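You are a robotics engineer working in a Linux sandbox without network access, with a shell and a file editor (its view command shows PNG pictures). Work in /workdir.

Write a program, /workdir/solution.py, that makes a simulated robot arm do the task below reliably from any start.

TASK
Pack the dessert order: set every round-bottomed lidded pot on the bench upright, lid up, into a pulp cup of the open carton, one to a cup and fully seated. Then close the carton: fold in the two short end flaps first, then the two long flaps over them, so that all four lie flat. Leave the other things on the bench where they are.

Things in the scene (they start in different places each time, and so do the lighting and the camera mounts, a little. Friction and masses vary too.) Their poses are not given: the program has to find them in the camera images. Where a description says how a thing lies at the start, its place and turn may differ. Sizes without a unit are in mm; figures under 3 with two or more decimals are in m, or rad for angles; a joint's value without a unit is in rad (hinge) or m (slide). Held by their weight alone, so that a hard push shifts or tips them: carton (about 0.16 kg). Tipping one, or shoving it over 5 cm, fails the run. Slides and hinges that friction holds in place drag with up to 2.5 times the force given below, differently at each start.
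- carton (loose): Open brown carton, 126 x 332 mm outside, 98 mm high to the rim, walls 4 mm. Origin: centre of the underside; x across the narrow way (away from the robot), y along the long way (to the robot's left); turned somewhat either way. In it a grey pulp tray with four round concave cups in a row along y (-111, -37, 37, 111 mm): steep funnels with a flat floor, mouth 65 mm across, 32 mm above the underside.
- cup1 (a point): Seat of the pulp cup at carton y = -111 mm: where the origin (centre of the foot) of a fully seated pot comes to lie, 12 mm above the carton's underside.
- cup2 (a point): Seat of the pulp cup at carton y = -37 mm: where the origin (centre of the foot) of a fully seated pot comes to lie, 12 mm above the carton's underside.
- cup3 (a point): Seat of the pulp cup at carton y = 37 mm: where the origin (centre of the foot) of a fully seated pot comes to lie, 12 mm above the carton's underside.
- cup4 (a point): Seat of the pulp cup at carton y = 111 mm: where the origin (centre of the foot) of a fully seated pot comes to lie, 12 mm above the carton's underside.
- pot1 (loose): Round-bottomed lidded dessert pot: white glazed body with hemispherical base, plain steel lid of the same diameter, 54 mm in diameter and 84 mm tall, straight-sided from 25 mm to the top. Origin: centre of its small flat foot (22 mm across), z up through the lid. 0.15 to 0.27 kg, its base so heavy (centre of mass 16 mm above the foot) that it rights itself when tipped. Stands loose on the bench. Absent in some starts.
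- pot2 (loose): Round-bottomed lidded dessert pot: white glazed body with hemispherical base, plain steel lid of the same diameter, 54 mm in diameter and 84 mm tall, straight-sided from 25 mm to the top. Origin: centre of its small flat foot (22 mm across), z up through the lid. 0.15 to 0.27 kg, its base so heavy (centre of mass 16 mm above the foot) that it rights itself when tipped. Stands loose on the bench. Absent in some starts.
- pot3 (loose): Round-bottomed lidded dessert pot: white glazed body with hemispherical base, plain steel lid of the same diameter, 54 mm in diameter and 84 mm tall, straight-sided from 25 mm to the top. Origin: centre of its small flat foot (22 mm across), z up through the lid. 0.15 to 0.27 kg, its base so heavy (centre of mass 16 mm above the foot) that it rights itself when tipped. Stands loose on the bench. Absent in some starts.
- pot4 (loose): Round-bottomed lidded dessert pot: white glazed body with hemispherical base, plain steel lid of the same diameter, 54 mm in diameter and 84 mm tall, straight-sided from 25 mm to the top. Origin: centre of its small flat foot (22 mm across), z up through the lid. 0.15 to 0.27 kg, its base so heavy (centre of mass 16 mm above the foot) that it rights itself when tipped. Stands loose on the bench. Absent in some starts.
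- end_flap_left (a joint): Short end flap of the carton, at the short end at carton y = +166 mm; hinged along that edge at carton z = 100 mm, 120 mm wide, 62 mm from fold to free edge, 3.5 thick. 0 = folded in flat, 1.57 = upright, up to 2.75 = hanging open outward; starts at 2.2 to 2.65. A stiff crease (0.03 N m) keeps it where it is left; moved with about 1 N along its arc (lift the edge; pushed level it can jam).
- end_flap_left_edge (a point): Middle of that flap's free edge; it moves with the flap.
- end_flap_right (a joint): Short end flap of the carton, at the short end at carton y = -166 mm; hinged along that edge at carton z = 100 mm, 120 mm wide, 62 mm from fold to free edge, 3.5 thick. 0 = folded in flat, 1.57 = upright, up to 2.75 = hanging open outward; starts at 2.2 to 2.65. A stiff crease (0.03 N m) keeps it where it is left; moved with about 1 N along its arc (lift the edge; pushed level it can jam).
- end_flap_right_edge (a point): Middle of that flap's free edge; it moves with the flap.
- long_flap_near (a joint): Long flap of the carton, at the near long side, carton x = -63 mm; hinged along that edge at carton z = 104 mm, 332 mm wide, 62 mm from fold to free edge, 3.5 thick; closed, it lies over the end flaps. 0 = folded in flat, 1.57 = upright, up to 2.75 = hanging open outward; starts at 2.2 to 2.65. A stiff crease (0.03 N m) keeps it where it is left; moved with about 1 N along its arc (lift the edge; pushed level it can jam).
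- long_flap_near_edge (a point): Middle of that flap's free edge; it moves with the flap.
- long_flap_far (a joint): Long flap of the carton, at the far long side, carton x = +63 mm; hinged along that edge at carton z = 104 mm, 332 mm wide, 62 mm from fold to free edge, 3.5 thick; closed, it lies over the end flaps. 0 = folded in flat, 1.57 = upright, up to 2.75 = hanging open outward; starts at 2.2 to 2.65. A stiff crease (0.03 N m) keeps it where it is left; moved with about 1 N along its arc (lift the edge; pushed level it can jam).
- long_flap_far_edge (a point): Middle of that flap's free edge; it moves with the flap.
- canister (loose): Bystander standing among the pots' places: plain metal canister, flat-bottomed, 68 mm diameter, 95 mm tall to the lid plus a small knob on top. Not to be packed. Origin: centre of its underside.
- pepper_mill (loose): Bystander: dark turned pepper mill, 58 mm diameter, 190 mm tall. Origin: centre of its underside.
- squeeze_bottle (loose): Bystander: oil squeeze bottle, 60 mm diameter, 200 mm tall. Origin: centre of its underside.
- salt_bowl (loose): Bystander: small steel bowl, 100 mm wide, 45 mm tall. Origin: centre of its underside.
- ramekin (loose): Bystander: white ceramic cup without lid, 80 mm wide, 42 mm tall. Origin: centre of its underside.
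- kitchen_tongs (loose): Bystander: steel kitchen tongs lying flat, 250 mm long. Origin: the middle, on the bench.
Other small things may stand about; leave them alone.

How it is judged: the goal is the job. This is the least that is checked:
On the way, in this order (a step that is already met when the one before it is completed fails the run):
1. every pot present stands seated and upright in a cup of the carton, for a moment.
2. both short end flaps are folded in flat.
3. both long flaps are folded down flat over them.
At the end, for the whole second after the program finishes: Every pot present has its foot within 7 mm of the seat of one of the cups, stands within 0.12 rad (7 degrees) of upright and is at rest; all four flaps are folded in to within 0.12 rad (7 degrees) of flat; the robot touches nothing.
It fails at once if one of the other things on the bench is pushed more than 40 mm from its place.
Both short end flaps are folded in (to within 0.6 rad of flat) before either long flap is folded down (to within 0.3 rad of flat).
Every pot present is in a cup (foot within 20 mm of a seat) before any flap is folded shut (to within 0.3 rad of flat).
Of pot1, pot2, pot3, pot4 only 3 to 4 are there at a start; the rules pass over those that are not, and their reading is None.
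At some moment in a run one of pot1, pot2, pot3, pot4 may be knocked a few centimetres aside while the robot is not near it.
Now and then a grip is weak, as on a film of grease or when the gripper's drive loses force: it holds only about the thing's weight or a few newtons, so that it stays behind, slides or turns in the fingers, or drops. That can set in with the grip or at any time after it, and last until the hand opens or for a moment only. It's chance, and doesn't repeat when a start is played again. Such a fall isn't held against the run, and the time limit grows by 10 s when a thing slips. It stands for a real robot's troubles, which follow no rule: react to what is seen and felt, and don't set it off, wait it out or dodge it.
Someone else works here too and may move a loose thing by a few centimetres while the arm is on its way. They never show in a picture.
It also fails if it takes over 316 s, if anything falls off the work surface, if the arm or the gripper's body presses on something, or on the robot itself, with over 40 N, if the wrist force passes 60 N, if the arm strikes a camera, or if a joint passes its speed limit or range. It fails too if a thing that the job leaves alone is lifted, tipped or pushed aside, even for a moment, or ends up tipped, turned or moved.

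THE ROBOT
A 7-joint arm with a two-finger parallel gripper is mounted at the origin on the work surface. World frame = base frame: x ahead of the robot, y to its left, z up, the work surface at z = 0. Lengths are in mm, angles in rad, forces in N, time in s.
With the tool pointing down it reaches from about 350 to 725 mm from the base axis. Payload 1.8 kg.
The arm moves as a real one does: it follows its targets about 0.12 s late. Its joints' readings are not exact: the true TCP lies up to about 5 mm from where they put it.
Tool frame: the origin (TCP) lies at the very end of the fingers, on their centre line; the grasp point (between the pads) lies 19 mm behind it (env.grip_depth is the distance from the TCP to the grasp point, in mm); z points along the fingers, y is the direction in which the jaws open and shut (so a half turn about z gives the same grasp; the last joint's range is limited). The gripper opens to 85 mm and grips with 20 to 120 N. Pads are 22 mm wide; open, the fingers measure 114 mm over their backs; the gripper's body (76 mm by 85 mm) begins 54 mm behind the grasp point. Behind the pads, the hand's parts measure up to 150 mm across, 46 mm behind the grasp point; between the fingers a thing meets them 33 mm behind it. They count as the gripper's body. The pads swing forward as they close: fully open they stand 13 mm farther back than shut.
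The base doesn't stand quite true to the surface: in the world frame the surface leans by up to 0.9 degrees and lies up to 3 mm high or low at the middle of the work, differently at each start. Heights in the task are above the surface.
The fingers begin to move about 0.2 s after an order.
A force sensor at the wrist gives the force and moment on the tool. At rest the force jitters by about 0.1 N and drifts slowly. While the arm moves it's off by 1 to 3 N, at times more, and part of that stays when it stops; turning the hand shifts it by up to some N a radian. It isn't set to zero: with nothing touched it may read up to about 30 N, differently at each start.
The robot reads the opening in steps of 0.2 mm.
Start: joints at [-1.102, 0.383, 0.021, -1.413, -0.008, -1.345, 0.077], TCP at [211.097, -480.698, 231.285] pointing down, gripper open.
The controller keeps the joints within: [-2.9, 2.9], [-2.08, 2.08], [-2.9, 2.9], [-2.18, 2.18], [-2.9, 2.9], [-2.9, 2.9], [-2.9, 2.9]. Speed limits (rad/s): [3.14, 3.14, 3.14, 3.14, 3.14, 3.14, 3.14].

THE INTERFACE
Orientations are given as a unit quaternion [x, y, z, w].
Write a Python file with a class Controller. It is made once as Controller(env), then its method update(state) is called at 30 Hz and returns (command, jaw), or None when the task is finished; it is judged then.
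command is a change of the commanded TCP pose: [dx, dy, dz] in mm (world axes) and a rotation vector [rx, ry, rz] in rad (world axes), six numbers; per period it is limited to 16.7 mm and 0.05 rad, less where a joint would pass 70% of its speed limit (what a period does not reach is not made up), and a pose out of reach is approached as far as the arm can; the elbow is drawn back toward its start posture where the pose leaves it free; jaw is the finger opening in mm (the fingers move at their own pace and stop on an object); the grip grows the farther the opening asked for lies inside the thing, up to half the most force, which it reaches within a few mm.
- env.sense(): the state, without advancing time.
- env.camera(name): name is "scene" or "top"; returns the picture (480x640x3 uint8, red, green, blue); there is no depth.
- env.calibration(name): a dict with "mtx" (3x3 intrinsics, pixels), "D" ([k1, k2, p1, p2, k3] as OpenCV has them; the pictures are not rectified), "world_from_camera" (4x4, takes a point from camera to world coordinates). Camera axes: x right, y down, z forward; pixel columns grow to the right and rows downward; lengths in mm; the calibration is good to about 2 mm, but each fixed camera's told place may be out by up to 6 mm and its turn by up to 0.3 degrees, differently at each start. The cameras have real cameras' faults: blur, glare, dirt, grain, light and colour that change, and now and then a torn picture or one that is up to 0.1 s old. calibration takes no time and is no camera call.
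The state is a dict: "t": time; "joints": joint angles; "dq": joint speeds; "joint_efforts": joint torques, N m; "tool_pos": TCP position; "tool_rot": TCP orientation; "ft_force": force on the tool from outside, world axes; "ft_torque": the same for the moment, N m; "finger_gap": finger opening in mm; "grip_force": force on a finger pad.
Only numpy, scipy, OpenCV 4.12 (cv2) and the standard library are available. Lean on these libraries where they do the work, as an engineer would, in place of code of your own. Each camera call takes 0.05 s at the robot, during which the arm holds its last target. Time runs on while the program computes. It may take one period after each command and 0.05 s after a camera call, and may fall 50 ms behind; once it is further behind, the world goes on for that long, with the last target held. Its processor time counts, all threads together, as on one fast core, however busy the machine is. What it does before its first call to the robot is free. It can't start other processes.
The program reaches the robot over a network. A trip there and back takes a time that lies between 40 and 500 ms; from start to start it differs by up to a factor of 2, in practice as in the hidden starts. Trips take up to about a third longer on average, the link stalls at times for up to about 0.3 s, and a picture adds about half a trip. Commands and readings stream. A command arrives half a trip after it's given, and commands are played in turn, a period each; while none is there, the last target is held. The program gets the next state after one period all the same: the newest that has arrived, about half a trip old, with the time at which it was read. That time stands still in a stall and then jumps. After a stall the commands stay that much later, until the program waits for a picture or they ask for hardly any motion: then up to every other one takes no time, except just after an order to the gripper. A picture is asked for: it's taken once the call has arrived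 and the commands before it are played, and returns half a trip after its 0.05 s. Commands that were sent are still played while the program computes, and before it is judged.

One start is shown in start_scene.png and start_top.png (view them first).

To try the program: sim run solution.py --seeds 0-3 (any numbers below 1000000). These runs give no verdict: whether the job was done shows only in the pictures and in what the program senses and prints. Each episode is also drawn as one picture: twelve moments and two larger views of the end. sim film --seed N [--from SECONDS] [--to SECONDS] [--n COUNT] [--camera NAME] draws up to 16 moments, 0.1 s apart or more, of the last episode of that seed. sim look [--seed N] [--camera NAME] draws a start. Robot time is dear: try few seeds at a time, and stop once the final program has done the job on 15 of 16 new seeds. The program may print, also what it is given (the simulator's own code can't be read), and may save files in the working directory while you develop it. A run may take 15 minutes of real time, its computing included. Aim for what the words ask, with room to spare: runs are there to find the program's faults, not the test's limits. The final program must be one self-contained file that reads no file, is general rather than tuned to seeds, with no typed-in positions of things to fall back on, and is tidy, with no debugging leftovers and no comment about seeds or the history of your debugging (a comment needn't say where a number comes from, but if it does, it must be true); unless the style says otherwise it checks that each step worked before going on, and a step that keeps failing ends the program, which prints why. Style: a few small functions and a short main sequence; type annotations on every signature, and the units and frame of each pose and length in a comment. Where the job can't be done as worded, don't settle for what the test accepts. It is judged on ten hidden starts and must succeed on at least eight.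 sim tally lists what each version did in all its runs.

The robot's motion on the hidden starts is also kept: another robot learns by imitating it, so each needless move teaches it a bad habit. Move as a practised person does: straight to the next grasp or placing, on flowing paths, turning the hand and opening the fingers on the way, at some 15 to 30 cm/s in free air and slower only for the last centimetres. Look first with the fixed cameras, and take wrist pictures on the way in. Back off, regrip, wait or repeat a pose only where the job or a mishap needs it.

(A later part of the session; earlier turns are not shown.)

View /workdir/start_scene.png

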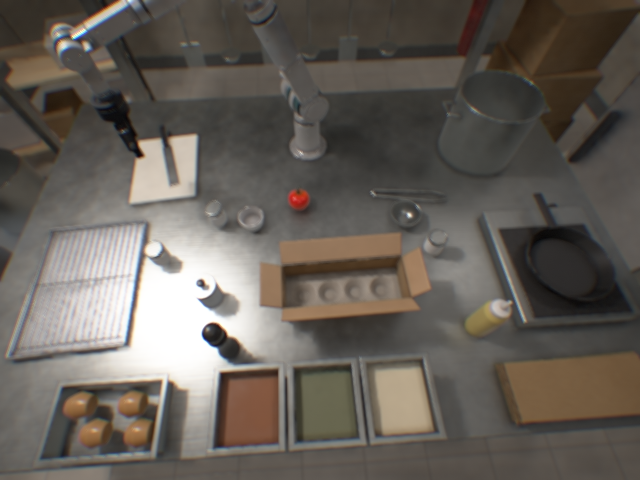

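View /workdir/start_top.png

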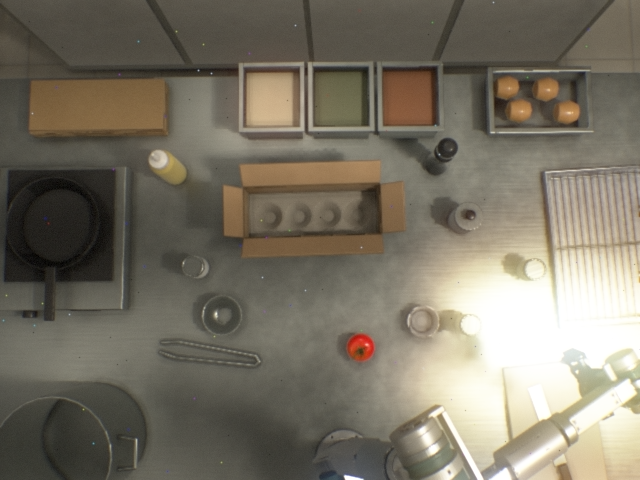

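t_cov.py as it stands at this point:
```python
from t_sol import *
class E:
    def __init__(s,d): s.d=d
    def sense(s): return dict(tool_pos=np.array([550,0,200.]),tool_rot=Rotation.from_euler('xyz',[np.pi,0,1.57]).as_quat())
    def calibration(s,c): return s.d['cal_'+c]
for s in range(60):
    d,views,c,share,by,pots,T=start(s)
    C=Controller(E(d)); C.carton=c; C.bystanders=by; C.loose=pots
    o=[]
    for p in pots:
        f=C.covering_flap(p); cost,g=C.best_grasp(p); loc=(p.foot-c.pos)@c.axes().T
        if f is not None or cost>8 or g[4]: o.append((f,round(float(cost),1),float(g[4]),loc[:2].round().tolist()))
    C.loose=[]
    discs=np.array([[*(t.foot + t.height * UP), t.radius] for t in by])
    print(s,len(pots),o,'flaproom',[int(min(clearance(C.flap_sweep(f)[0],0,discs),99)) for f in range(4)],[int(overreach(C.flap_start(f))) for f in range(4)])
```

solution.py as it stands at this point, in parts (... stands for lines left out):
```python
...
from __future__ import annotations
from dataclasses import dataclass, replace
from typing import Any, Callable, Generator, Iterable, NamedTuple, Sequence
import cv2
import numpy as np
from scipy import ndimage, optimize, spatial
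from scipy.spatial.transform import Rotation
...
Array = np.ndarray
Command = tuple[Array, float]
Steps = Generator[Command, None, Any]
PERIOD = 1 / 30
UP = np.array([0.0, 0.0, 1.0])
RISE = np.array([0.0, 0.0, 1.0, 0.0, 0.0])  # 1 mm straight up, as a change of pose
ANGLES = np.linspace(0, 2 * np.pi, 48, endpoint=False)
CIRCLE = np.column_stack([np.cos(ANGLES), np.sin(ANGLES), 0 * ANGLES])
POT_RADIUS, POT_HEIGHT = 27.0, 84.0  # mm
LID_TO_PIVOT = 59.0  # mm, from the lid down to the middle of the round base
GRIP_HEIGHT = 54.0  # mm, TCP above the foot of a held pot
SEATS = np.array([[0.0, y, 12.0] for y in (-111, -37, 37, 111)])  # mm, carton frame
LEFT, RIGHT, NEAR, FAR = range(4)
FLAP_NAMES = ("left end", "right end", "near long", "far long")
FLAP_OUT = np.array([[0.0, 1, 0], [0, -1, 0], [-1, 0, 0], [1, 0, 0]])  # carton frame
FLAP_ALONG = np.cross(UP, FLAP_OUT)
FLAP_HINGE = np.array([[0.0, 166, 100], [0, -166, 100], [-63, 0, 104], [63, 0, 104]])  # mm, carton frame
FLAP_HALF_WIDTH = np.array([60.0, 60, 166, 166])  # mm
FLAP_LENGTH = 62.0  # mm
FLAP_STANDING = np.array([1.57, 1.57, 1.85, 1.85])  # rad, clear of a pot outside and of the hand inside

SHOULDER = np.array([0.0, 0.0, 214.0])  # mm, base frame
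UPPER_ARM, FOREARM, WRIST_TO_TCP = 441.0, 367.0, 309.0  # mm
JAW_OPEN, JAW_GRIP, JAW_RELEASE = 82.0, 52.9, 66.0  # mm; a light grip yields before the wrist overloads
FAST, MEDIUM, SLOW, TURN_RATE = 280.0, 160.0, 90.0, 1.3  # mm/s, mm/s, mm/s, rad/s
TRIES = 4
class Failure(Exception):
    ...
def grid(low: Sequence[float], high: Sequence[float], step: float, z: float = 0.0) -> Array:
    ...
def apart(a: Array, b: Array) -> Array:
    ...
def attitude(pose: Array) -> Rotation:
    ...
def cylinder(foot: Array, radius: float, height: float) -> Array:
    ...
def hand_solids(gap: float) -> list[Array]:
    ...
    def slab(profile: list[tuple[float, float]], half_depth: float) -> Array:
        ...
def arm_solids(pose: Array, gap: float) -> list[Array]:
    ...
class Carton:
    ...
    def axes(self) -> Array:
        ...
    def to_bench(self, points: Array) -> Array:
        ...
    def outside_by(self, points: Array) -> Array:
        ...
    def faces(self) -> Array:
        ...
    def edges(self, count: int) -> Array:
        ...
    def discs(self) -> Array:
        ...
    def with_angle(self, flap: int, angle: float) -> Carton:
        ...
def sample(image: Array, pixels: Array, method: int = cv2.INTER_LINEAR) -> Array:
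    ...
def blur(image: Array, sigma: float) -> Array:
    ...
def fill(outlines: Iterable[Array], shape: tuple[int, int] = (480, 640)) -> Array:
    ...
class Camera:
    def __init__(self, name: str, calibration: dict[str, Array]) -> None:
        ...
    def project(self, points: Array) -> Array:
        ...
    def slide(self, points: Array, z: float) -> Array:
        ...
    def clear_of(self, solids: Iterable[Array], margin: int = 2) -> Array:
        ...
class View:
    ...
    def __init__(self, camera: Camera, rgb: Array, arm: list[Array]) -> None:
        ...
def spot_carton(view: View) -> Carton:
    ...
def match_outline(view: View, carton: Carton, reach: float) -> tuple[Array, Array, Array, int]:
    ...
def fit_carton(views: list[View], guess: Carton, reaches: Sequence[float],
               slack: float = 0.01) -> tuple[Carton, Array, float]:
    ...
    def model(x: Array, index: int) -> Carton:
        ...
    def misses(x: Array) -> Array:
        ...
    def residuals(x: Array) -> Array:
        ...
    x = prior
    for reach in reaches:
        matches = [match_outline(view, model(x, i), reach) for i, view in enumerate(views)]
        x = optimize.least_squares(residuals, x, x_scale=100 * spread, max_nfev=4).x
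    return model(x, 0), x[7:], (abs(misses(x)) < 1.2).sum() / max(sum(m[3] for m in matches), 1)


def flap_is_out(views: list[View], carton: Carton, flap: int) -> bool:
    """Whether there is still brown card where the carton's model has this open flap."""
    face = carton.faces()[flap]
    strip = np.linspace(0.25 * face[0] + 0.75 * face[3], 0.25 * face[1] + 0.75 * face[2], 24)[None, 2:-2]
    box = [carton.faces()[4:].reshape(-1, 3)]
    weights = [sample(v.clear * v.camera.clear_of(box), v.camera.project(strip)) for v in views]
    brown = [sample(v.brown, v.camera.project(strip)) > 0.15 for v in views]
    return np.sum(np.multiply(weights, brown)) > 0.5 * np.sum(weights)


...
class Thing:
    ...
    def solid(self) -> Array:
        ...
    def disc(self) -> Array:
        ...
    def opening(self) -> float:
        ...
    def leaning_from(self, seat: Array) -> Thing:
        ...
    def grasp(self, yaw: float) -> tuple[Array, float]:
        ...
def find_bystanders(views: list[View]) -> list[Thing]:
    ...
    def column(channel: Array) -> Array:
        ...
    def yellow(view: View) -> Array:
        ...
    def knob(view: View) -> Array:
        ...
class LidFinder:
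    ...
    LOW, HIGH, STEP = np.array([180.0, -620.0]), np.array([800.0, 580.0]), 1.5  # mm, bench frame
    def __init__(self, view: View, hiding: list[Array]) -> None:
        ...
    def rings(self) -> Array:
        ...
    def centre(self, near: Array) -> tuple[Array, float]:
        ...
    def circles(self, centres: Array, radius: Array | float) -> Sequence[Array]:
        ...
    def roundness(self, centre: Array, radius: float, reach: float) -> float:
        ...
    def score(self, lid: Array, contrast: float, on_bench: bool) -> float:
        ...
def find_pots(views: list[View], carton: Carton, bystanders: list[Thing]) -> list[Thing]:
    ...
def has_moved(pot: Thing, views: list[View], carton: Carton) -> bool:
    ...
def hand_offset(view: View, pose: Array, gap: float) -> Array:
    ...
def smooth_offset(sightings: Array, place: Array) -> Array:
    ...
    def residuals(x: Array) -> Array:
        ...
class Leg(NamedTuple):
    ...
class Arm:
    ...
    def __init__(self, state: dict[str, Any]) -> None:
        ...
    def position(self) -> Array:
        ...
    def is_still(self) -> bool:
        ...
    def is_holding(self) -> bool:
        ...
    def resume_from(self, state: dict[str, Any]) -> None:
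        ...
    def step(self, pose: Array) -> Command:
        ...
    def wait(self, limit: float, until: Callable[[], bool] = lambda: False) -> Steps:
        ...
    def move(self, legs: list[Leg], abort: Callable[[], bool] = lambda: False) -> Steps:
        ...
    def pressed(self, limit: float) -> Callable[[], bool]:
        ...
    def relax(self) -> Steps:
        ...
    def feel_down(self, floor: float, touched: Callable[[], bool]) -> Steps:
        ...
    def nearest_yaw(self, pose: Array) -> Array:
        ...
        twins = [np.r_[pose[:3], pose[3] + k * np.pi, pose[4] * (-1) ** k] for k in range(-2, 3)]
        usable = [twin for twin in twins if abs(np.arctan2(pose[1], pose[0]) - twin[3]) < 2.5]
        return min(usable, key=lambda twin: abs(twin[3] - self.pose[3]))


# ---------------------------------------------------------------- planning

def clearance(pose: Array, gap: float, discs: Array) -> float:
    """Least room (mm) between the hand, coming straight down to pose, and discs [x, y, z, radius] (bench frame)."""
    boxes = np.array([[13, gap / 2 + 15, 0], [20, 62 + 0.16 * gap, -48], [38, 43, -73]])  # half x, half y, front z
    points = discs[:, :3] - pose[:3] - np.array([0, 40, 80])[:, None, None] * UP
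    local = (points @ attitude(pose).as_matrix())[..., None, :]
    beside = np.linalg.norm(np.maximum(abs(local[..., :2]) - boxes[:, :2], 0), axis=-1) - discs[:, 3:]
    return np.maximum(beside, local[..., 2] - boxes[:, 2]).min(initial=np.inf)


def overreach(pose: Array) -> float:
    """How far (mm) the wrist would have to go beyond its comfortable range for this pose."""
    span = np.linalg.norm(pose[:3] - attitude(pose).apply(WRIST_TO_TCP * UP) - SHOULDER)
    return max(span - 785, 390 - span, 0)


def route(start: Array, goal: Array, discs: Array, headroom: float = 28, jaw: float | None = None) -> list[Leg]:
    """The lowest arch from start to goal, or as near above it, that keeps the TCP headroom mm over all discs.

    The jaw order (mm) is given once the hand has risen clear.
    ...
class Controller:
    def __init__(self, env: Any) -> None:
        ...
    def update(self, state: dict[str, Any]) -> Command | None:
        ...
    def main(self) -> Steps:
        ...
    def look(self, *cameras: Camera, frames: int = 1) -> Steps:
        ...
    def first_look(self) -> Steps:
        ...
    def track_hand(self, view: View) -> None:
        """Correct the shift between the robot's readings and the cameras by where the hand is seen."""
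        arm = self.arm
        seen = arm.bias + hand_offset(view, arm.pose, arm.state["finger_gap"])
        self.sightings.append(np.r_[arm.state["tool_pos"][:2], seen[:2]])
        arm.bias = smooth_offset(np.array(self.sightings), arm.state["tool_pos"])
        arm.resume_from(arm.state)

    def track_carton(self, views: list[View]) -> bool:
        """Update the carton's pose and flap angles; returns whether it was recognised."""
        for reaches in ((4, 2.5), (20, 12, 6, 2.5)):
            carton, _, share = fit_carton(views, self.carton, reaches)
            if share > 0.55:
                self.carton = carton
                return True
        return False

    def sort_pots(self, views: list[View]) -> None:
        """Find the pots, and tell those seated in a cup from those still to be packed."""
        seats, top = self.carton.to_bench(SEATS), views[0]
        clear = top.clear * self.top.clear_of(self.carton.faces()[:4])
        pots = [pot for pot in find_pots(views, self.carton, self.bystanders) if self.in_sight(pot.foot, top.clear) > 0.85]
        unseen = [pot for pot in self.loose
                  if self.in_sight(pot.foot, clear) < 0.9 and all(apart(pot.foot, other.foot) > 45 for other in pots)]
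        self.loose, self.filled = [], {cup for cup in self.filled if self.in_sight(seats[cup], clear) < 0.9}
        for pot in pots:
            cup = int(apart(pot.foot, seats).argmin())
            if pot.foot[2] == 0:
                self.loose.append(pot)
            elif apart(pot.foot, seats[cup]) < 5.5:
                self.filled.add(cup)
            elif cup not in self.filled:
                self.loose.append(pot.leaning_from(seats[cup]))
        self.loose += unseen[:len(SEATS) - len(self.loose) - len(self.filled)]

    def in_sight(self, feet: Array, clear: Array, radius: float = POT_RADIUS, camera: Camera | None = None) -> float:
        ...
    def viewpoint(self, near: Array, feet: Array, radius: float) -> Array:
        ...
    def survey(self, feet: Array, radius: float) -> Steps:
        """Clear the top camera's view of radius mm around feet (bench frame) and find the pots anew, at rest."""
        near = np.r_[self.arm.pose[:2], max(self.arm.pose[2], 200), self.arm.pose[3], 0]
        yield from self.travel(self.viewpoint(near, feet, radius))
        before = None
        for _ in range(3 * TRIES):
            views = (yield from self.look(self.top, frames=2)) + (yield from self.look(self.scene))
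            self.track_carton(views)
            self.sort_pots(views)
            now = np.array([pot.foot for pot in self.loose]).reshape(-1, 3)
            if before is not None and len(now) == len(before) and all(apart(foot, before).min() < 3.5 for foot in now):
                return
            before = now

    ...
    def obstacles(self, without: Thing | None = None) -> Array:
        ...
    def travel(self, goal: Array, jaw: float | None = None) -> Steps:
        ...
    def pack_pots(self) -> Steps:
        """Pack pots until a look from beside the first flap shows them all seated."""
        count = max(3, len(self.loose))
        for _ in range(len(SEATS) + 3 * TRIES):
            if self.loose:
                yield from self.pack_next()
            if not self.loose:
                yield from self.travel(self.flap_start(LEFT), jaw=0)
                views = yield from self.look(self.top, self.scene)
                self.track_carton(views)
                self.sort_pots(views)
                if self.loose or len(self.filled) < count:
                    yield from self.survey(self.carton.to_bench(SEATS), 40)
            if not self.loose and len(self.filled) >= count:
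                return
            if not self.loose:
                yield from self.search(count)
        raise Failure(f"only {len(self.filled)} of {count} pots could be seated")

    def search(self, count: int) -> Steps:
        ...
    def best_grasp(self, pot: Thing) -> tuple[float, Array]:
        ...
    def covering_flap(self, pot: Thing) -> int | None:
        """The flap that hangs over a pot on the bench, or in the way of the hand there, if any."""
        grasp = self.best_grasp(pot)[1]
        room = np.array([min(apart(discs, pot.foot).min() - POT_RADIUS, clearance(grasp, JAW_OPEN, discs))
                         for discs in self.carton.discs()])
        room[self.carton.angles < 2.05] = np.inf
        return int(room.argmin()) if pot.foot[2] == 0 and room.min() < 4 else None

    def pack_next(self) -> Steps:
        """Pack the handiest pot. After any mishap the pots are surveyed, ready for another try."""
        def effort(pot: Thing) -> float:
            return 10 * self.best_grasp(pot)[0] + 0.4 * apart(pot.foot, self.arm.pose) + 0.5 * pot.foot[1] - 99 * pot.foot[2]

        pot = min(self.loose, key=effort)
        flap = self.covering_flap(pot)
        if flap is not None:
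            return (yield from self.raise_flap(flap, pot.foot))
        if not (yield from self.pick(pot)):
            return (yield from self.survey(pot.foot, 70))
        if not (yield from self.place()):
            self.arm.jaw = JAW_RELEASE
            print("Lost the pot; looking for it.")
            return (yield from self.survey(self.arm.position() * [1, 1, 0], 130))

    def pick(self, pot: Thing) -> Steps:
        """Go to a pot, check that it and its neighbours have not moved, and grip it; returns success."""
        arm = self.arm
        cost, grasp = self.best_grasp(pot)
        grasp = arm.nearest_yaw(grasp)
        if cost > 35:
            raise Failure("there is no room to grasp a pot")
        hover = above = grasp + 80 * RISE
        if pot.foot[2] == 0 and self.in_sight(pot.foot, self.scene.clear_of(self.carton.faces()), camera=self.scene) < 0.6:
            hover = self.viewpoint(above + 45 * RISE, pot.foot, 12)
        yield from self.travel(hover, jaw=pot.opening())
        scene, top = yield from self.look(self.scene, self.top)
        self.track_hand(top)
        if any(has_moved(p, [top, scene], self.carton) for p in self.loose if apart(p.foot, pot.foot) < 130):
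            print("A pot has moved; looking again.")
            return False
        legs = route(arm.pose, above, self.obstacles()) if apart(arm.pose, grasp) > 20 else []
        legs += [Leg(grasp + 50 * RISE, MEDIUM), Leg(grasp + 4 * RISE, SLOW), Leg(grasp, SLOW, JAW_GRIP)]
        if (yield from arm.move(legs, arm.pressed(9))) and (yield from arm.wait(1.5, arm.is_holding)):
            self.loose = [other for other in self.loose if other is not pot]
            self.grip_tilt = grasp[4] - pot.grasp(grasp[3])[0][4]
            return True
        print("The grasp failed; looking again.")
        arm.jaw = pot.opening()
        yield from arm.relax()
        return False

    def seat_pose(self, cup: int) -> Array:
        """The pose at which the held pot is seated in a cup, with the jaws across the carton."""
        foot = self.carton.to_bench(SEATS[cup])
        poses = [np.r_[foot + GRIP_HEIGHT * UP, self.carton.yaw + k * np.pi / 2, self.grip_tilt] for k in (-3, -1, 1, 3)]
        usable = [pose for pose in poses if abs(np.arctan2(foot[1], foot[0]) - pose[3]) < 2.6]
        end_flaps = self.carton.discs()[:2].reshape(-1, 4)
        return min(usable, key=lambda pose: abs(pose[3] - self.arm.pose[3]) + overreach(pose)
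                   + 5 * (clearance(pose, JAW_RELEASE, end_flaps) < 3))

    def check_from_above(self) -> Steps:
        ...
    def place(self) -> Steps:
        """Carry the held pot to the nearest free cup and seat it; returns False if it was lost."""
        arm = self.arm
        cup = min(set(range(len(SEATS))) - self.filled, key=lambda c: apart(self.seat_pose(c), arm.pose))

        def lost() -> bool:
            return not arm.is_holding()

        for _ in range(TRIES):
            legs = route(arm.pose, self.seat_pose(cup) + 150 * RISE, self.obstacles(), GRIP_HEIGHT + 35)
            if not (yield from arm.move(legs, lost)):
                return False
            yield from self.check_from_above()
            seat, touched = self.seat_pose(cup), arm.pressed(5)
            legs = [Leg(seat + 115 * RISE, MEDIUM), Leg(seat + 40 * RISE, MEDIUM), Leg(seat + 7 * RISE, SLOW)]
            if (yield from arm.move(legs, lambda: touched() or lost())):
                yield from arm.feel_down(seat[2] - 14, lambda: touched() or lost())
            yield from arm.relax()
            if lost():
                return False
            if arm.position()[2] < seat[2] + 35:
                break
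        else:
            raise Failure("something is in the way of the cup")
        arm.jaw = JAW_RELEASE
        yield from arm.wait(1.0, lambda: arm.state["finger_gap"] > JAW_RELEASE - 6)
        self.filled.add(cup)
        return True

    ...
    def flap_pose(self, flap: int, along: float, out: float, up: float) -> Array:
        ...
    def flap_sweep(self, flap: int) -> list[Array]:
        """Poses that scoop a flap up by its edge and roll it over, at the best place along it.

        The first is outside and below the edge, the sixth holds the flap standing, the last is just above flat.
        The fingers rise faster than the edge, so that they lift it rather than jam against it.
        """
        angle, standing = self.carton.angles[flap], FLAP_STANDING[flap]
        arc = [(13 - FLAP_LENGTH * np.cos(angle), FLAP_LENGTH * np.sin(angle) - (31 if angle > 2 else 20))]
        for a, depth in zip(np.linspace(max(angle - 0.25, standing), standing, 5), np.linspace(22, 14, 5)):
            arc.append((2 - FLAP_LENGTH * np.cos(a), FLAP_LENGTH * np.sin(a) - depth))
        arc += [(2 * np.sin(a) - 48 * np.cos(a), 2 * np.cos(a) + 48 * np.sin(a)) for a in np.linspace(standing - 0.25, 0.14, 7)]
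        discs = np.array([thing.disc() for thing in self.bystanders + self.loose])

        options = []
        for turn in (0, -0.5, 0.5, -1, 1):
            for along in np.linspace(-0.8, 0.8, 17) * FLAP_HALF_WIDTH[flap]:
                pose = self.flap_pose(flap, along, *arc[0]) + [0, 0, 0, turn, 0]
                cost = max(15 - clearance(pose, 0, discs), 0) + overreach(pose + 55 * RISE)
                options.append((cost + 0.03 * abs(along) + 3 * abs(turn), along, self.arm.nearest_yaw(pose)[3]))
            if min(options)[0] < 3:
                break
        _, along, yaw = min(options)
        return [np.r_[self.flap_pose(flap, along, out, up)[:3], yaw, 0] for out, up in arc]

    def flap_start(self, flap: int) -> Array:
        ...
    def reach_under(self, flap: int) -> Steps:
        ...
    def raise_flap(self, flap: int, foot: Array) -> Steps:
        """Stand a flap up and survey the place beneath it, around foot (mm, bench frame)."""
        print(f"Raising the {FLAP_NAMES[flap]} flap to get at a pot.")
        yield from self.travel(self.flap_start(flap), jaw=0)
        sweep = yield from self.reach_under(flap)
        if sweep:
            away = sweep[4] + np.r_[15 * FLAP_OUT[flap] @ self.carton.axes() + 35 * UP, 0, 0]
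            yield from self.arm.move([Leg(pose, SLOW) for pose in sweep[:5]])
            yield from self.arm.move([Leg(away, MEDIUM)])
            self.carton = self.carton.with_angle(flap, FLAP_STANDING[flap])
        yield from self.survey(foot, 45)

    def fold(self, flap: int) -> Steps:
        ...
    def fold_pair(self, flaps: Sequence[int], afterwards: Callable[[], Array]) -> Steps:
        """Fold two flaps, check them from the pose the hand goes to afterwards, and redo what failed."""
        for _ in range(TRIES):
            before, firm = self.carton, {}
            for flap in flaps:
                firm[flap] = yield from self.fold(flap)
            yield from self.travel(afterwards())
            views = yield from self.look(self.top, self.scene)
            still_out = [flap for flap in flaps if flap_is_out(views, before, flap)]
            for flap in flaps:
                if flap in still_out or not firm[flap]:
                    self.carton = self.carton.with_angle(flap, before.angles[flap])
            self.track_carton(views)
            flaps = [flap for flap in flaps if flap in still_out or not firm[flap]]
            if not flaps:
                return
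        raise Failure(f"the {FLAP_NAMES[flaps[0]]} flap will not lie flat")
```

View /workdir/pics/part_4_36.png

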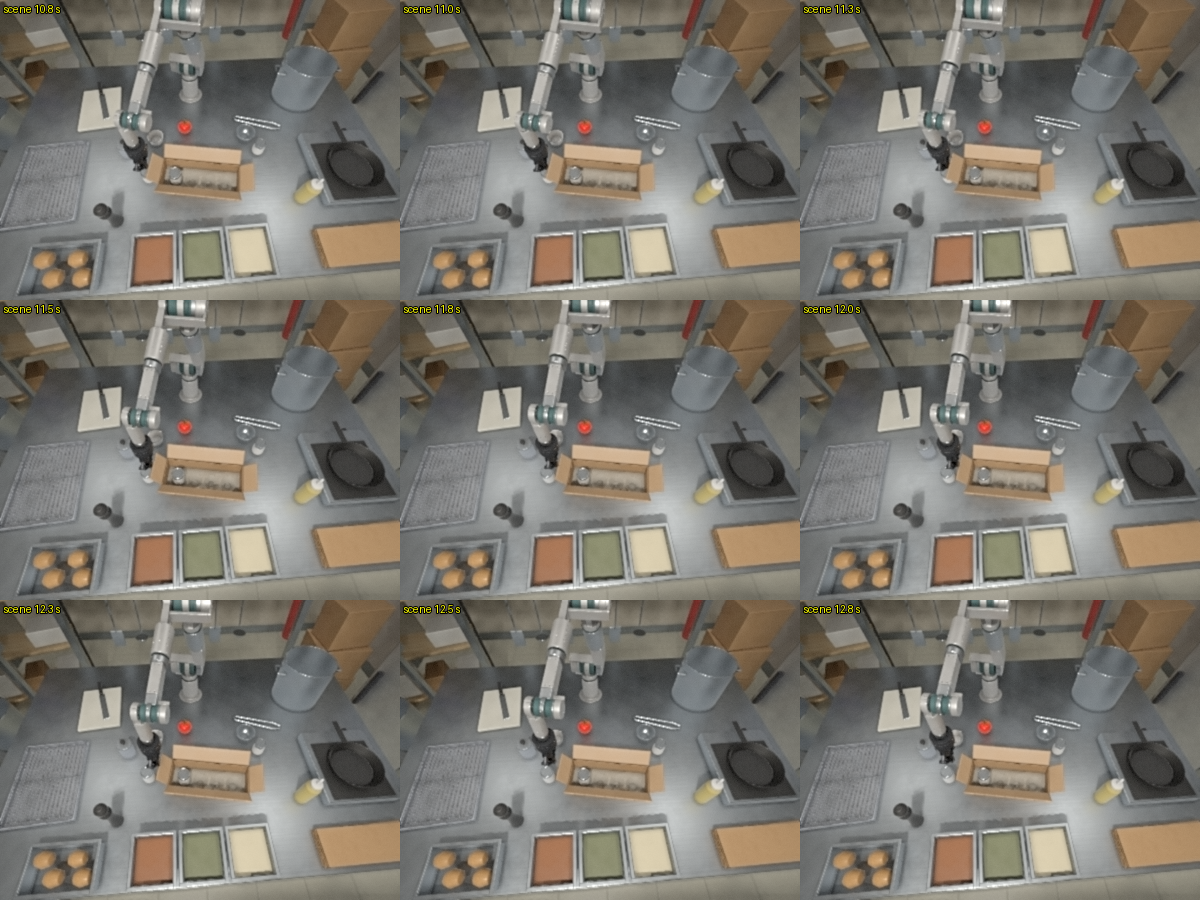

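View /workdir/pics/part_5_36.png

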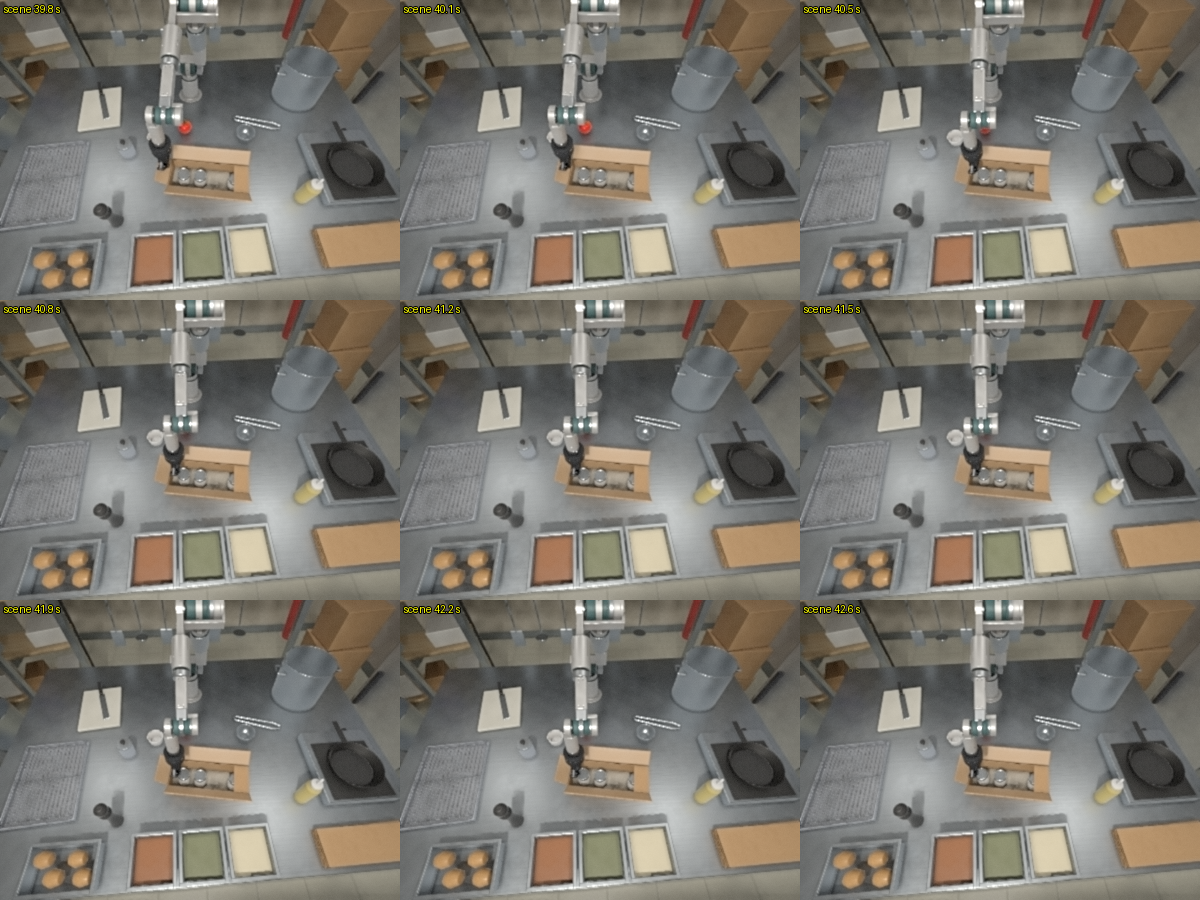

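```bash
cd /workdir && cat > t_rf.py <<'F'
import pickle,sys,time
from solution import *
np.set_printoptions(precision=2,suppress=True,linewidth=220)
A=np.r_[0,np.arange(1.3,2.8,.1)]
def scan(views,c,f):
    o=[]
    for a in A:
        k=c.with_angle(f,a); m=[match_outline(v,k,2) for v in views]
        o.append(sum(2*len(x[0])-x[3] for x in m))
    return np.array(o)
for s in sys.argv[1:]:
    R=pickle.load(open(f'runs/r{s}.pkl','rb')); Ls=R['looks']; cams=[Camera(c,R['cal_'+c]) for c in('top','scene')]
    for i,L in enumerate(Ls[2:],2):
        if 'scene' not in L: continue
        P=L if 'top' in L else Ls[i-1]
        cams[1].pos=L['scene_pos']; arm=arm_solids(L['pose'],L['st']['finger_gap'])
        views=[View(cams[0],P['top'],arm),View(cams[1],L['scene'],arm)]
        c=Carton(*Ls[min(i+1,len(Ls)-1)]['carton']); 
        if c.angles.min()>.3: c=fit_carton(views,c,(4,2.5))[0]
        else: c=fit_carton(views,Carton(*L['carton']),(20,12,6,2.5))[0]
        t=time.time(); S=[scan(views,c,f) for f in range(4)]; t=time.time()-t
        b=np.array([A[x.argmax()] for x in S]); mg=[int(x.max()-x[abs(A-A[x.argmax()])>.25].max()) for x in S]
        print(s,'%.1f'%L['t'],c.angles,b,mg,'%.2f'%t,'<<<' if abs(b-c.angles).max()>.15 else '')
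F
OMP_NUM_THREADS=1 python3 t_rf.py 36 7 9 1 23
```

```text
36 2.8 [2.55 2.35 2.41 2.49] [2.5 2.4 2.4 2.5] [74, 56, 47, 71] 0.11 
36 13.8 [2.53 1.65 2.42 2.48] [2.6 2.3 2.4 2.5] [64, 23, 40, 76] 0.12 <<<
36 14.5 [2.53 1.66 2.43 2.48] [2.5 2.3 2.4 2.5] [72, 23, 38, 81] 0.14 <<<
36 16.1 [2.56 1.77 2.41 2.49] [2.5 2.3 2.4 2.5] [74, 68, 45, 74] 0.13 <<<
36 24.6 [2.57 1.89 2.41 2.49] [2.5 2.3 2.4 2.5] [74, 68, 44, 85] 0.12 <<<
36 33.0 [2.57 2.22 2.41 2.49] [2.5 2.3 2.4 2.5] [73, 70, 40, 72] 0.14 
36 45.0 [0.   0.   2.43 2.47] [1.4 2.4 2.4 2.5] [22, 62, 33, 71] 0.12 <<<
36 52.2 [ 0.   -0.    2.41  2.47] [0.  0.  2.4 2.5] [12, 25, 36, 80] 0.16 
36 61.5 [ 0.  0. -0. -0.] [1.3 1.4 0.  0. ] [22, 26, 114, 93] 0.12 <<<
7 3.0 [2.54 2.45 2.56 2.23] [2.4 2.5 2.6 2.3] [1, 79, 47, 31] 0.12 
7 12.9 [2.53 2.45 2.55 2.23] [2.4 2.4 2.6 2.3] [1, 73, 42, 32] 0.17 
7 22.0 [2.54 2.45 2.55 2.23] [2.4 2.4 2.6 2.2] [1, 72, 44, 53] 0.16 
7 34.4 [2.55 2.45 1.86 2.23] [2.5 2.5 1.9 2.3] [53, 76, 72, 43] 0.14 
7 35.1 [2.55 2.45 1.86 2.23] [2.4 2.5 1.9 2.3] [1, 74, 80, 41] 0.11 <<<
7 37.1 [2.54 2.45 1.88 2.22] [2.4 2.5 1.9 2.3] [1, 79, 64, 43] 0.13 
7 47.7 [2.54 2.45 1.88 2.21] [2.4 2.5 1.9 2.2] [1, 77, 87, 52] 0.11 
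7 59.1 [ 0.   -0.    1.89  2.18] [0.  0.  1.9 2.2] [47, 51, 58, 55] 0.16 
7 68.2 [0. 0. 0. 0.] [0.  1.6 0.  0. ] [40, 18, 96, 58] 0.16 <<<
9 2.8 [2.49 2.47 2.35 2.3 ] [2.4 2.4 2.3 2.3] [55, 32, 34, 36] 0.17 
9 4.4 [2.49 2.48 2.36 2.3 ] [2.4 2.6 2.3 2.3] [57, 26, 36, 34] 0.16 
9 5.0 [2.49 2.48 2.36 2.3 ] [2.4 2.4 2.3 2.3] [59, 32, 36, 36] 0.17 
9 6.4 [2.49 2.47 2.36 2.3 ] [2.4 2.4 2.3 2.3] [61, 32, 34, 34] 0.17 
9 14.5 [2.49 2.47 2.36 2.3 ] [2.5 2.5 2.3 2.3] [70, 50, 34, 37] 0.13 
9 25.8 [2.5  2.46 2.35 1.86] [2.5 2.4 2.3 1.8] [70, 38, 24, 60] 0.12 
9 26.6 [2.5  2.46 2.35 1.86] [2.5 2.4 2.3 1.8] [70, 44, 24, 56] 0.14 
9 28.2 [2.51 2.45 2.35 1.85] [2.5 2.3 2.3 1.8] [70, 4, 28, 55] 0.13 <<<
9 39.0 [2.5  2.47 2.36 1.85] [2.5 2.4 2.3 1.8] [69, 35, 36, 71] 0.12 
9 47.0 [2.49 2.46 2.35 1.84] [2.4 2.4 2.3 1.8] [45, 37, 34, 73] 0.15 
9 58.1 [-0.   -0.    2.36  1.85] [0.  0.  2.3 1.8] [4, 64, 20, 56] 0.16 
9 67.2 [ 0. -0. -0. -0.] [1.5 0.  0.  0. ] [33, 42, 115, 77] 0.15 <<<
1 3.8 [2.28 2.59 2.55 2.61] [2.3 2.6 2.5 2.6] [53, 84, 48, 74] 0.16 
1 15.8 [2.29 1.59 2.54 2.61] [2.3 1.6 2.5 2.6] [61, 24, 31, 71] 0.16 
1 16.5 [2.29 1.59 2.55 2.61] [2.3 1.6 2.6 2.6] [61, 25, 17, 71] 0.16 
1 18.2 [2.29 1.6  2.55 2.6 ] [2.3 1.6 2.5 2.6] [61, 82, 39, 69] 0.16 
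1 27.0 [2.28 1.61 2.55 2.59] [2.2 1.6 2.5 2.6] [60, 107, 43, 64] 0.16 
1 35.1 [2.27 1.59 2.56 2.62] [2.2 1.6 2.5 2.6] [55, 109, 50, 75] 0.12 
1 45.7 [ 0.   -0.    2.56  2.61] [0.  0.  2.5 2.6] [69, 13, 31, 72] 0.12 
1 55.4 [ 0.  0. -0. -0.] [0.  1.4 0.  0. ] [33, 23, 110, 81] 0.12 <<<
23 3.0 [2.37 2.41 2.68 2.37] [2.4 2.4 2.7 2.4] [71, 70, 24, 49] 0.12 
23 4.3 [2.37 2.41 2.68 2.37] [2.3 2.4 2.6 2.4] [72, 68, 24, 52] 0.15 
23 5.0 [2.37 2.4  2.69 2.37] [2.4 2.4 2.6 2.3] [71, 70, 24, 50] 0.13 
23 6.6 [2.36 2.4  2.68 2.37] [2.3 2.4 2.7 2.3] [74, 69, 22, 55] 0.13 
23 16.6 [2.36 2.4  2.69 2.37] [2.3 2.4 2.7 2.3] [66, 69, 24, 53] 0.13 
23 26.3 [2.36 2.4  2.69 2.36] [2.3 2.4 2.7 2.3] [70, 69, 24, 55] 0.11 
23 36.2 [2.36 2.41 2.69 2.36] [2.3 2.4 2.7 2.3] [67, 70, 25, 66] 0.11 
23 49.8 [ 0.   -0.    2.68  2.37] [1.4 0.  2.6 2.3] [18, 22, 21, 66] 0.11 <<<
23 61.7 [ 0. -0. -0. -0.] [1.4 1.3 0.  0. ] [44, 24, 113, 73] 0.12 <<<
```

```bash
cd /workdir && cat > ed.py <<'F'
s=open('solution.py').read()
def rep(a,b):
    global s
    assert s.count(a)==1,(s.count(a),a)
    s=s.replace(a,b)
def cut(a,b,new):
    global s
    i=s.index(a); j=s.index(b,i); s=s[:i]+new+s[j:]
rep("FLAP_STANDING = np.array([1.57, 1.57, 1.85, 1.85])  # rad,","FLAP_STANDING = 1.85  # rad,")
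rep("self.carton.with_angle(flap, FLAP_STANDING[flap])","self.carton.with_angle(flap, FLAP_STANDING)")
rep('''def flap_is_out(''','''def reread_flap(views: list[View], carton: Carton, flap: int) -> Carton:
    """The carton with an open flap at the angle that its outline bears out best, wherever it was thought to be."""
    def support(option: Carton) -> int:
        matches = [match_outline(view, option, 2) for view in views]
        return sum(2 * len(found) - visible for found, _, _, visible in matches) + 10 * (option is carton)

    return max([carton] + [carton.with_angle(flap, angle) for angle in np.arange(1.5, 2.8, 0.1)], key=support)


def flap_is_out(''')
cut("    def track_carton(","    def sort_pots",'''    def track_carton(self, views: list[View], unsure: Iterable[int] = ()) -> bool:
        """Update the carton's pose and flap angles, the unsure flaps' from scratch; returns whether it was made out."""
        for reaches in ((4, 2.5), (20, 12, 6, 2.5)):
            carton, _, share = fit_carton(views, self.carton, reaches)
            if share > 0.55:
                for flap in unsure:
                    carton = reread_flap(views, carton, flap)
                self.carton = carton
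                return True
        return False

''')
rep('''            self.track_carton(views)
            self.sort_pots(views)
            now =''','''            self.track_carton(views, unsure=np.flatnonzero(self.carton.angles < 2.05))
            self.sort_pots(views)
            now =''')
cut("            still_out = [","            if not flaps:",'''            flaps = [flap for flap in flaps if flap_is_out(views, before, flap) or not firm[flap]]
            for flap in flaps:
                self.carton = self.carton.with_angle(flap, before.angles[flap])
            self.track_carton(views, unsure=flaps)
''')
cut("def clearance(","def overreach",'''def clearance(pose: Array, gap: float, discs: Array) -> float:
    """Least room (mm) between the hand, moving fingers first to pose, and discs [x, y, z, radius] (bench frame)."""
    boxes = np.array([[13, gap / 2 + 15, 0], [20, 62 + 0.16 * gap, -48], [38, 43, -73]])  # half x, half y, front z
    local = ((discs[:, :3] - pose[:3]) @ attitude(pose).as_matrix())[:, None]
    beside = np.linalg.norm(np.maximum(abs(local[..., :2]) - boxes[:, :2], 0), axis=-1) - discs[:, 3:]
    return np.maximum(beside, local[..., 2] - boxes[:, 2]).min(initial=np.inf)


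def backed_off(pose: Array, distance: float) -> Array:
    """The pose drawn back by distance mm along the fingers."""
    return pose - np.r_[attitude(pose).apply(distance * UP), 0, 0]


''')
cut('        """The flap that hangs over',"    def pack_next",'''        """The hanging flap that leaves the hand no room at a pot on the bench, if any."""
        grasp = self.best_grasp(pot)[1]
        room = np.array([clearance(grasp, JAW_OPEN, discs) for discs in self.carton.discs()])
        room[self.carton.angles < 2.05] = np.inf
        return int(room.argmin()) if pot.foot[2] == 0 and room.min() < 4 else None

''')
cut("    def pack_next","    def seat_pose",'''    def pack_next(self) -> Steps:
        """Pack the handiest pot. After any mishap the pots are surveyed, ready for another try."""
        def effort(pot: Thing) -> float:
            """Pots that lean in a cup come first; covered ones last, when the carton is too heavy to slide."""
            way = 10 * self.best_grasp(pot)[0] + 0.4 * apart(pot.foot, self.arm.pose) + 0.5 * pot.foot[1]
            return way + 1000 * (self.covering_flap(pot) is not None) - 1000 * (pot.foot[2] > 0)

        pot = min(self.loose, key=effort)
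        flap = self.covering_flap(pot)
        if flap is not None:
            yield from self.raise_flap(flap, pot.foot)
        elif not (yield from self.pick(pot)):
            yield from self.survey(pot.foot, 70)
        elif not (yield from self.place()):
            print("Lost the pot; looking for it.")
            self.arm.jaw = JAW_RELEASE
            yield from self.survey(self.arm.position() * [1, 1, 0], 130)

    def pick(self, pot: Thing) -> Steps:
        """Go to a pot, check that it and its neighbours have not moved, and grip it; returns success."""
        arm = self.arm
        cost, grasp = self.best_grasp(pot)
        if cost > 35:
            raise Failure("there is no room to grasp a pot")
        grasp = arm.nearest_yaw(grasp)
        hover = above = backed_off(grasp, 80 + 80 * abs(grasp[4]))
        past_carton = self.scene.clear_of(self.carton.faces())
        if pot.foot[2] == 0 and self.in_sight(pot.foot, past_carton, camera=self.scene) < 0.6:
            hover = self.viewpoint(above + 45 * RISE, pot.foot, 12)
        yield from self.travel(hover, jaw=pot.opening())
        scene, top = yield from self.look(self.scene, self.top)
        self.track_hand(top)
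        if any(has_moved(p, [top, scene], self.carton) for p in self.loose if apart(p.foot, pot.foot) < 130):
            print("A pot has moved; looking again.")
            return False
        legs = route(arm.pose, above, self.obstacles()) if apart(arm.pose, above) > 20 else []
        legs += [Leg(above, MEDIUM)] if arm.pose[2] > above[2] + 10 else []
        legs += [Leg(backed_off(grasp, 50), MEDIUM), Leg(backed_off(grasp, 4), SLOW), Leg(grasp, SLOW, JAW_GRIP)]
        if (yield from arm.move(legs, arm.pressed(9))) and (yield from arm.wait(1.5, arm.is_holding)):
            self.loose = [other for other in self.loose if other is not pot]
            self.grip_tilt = grasp[4] - pot.grasp(grasp[3])[0][4]
            return True
        print("The grasp failed; looking again.")
        arm.jaw = pot.opening()
        yield from arm.relax()
        return False

''')
rep('''            legs = route(arm.pose, self.seat_pose(cup) + 150 * RISE, self.obstacles(), GRIP_HEIGHT + 35)
''','''            legs = route(arm.pose, self.seat_pose(cup) + 150 * RISE, self.obstacles(), GRIP_HEIGHT + 35)
''')
cut('''        """Poses that scoop a flap''',"        discs = np.array([thing.disc()",'''        """Poses that scoop a flap up by its edge and roll it over, at the best place along it.

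        The first is outside and below the edge, the sixth holds the flap standing, the last is just above flat.
        The fingers rise faster than the edge, so that they lift it rather than jam against it.
        """
        edge = -FLAP_LENGTH * np.cos(self.carton.angles[flap])
        outs = np.linspace(edge + 4, min(edge, -FLAP_LENGTH * np.cos(FLAP_STANDING)) + 2, 5)
        arc = [(out, max(np.sqrt(max(FLAP_LENGTH ** 2 - out ** 2, 0)) - 12 - 0.42 * out, -4)) for out in outs]
        arc.insert(0, (edge + 13, arc[0][1]))
        arc += [(2 * np.sin(a) - 50 * np.cos(a), 2 * np.cos(a) + 50 * np.sin(a))
                for a in np.linspace(min(self.carton.angles[flap] - 0.2, np.pi / 2), 0.14, 7)]
''')
open('solution.py','w').write(s)
F
python3 ed.py; OMP_NUM_THREADS=1 python3 t_cov.py | grep -v '\[\] fl'; grep -n "def route" -A12 solution.py
```

```text
1 3 [(1, 20.0, 0.0, [-34.0, -238.0])] flaproom [99, 30, 99, 99] [0, 0, 0, 0]
7 4 [(2, 20.0, 0.0, [-139.0, 143.0])] flaproom [90, 99, 99, 97] [0, 0, 0, 0]
8 4 [(None, 8.3, 0.3, [-17.0, 241.0])] flaproom [99, 99, 99, 47] [0, 0, 0, 0]
9 4 [(3, 20.0, 0.0, [145.0, -160.0])] flaproom [99, 74, 99, 99] [0, 0, 0, 0]
11 4 [(None, 8.3, 0.0, [-164.0, 112.0])] flaproom [43, 99, 99, 99] [0, 0, 0, 0]
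12 4 [(None, 7.5, 0.3, [-73.0, 256.0])] flaproom [87, 74, 99, 99] [0, 0, 0, 0]
18 4 [(None, 7.5, 0.3, [-98.0, 235.0])] flaproom [76, 99, 99, 99] [0, 0, 0, 0]
19 4 [(None, 10.3, 0.3, [-145.0, 115.0])] flaproom [45, 99, 99, 99] [0, 0, 0, 0]
20 4 [(None, 8.6, 0.3, [12.0, 243.0])] flaproom [47, 99, 99, 99] [0, 0, 0, 0]
36 3 [(None, 15.7, -0.3, [1.0, -234.0])] flaproom [99, 95, 99, 99] [0, 0, 0, 0]
37 3 [(None, 7.5, -0.3, [-62.0, -261.0])] flaproom [99, 59, 99, 99] [0, 0, 0, 0]
40 4 [(None, 7.5, -0.3, [42.0, -248.0])] flaproom [62, 99, 99, 99] [0, 0, 0, 0]
45 3 [(None, 7.8, -0.3, [-62.0, -388.0])] flaproom [78, 99, 99, 99] [0, 0, 0, 0]
51 3 [(None, 7.5, -0.3, [-28.0, -240.0])] flaproom [91, 99, 99, 99] [0, 0, 0, 0]
53 4 [(None, 11.0, -0.3, [71.0, 243.0])] flaproom [99, 99, 99, 54] [0, 0, 0, 0]
593:def route(start: Array, goal: Array, discs: Array, headroom: float = 28, jaw: float | None = None) -> list[Leg]:
594-    """The lowest arch from start to goal, or as near above it, that keeps the TCP headroom mm over all discs.
595-
596-    The jaw order (mm) is given once the hand has risen clear.
597-    """
598-    share = np.linspace(0, 1, 30)
599-    line = start + np.outer(share, goal - start)
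600-    near = apart(line[:, None], discs) < discs[:, 3] + 65
601-    line[:, 2] = np.maximum(line[:, 2], np.where(near, discs[:, 2], 50).max(1) + headroom)
602-    hull = spatial.ConvexHull(np.r_[np.column_stack([share, line[:, 2]]), [[0, 0], [1, 0]]]).vertices
603-    return [Leg(line[i], FAST, jaw if i else None) for i in sorted(hull) if i < len(line)]
604-
605-
```

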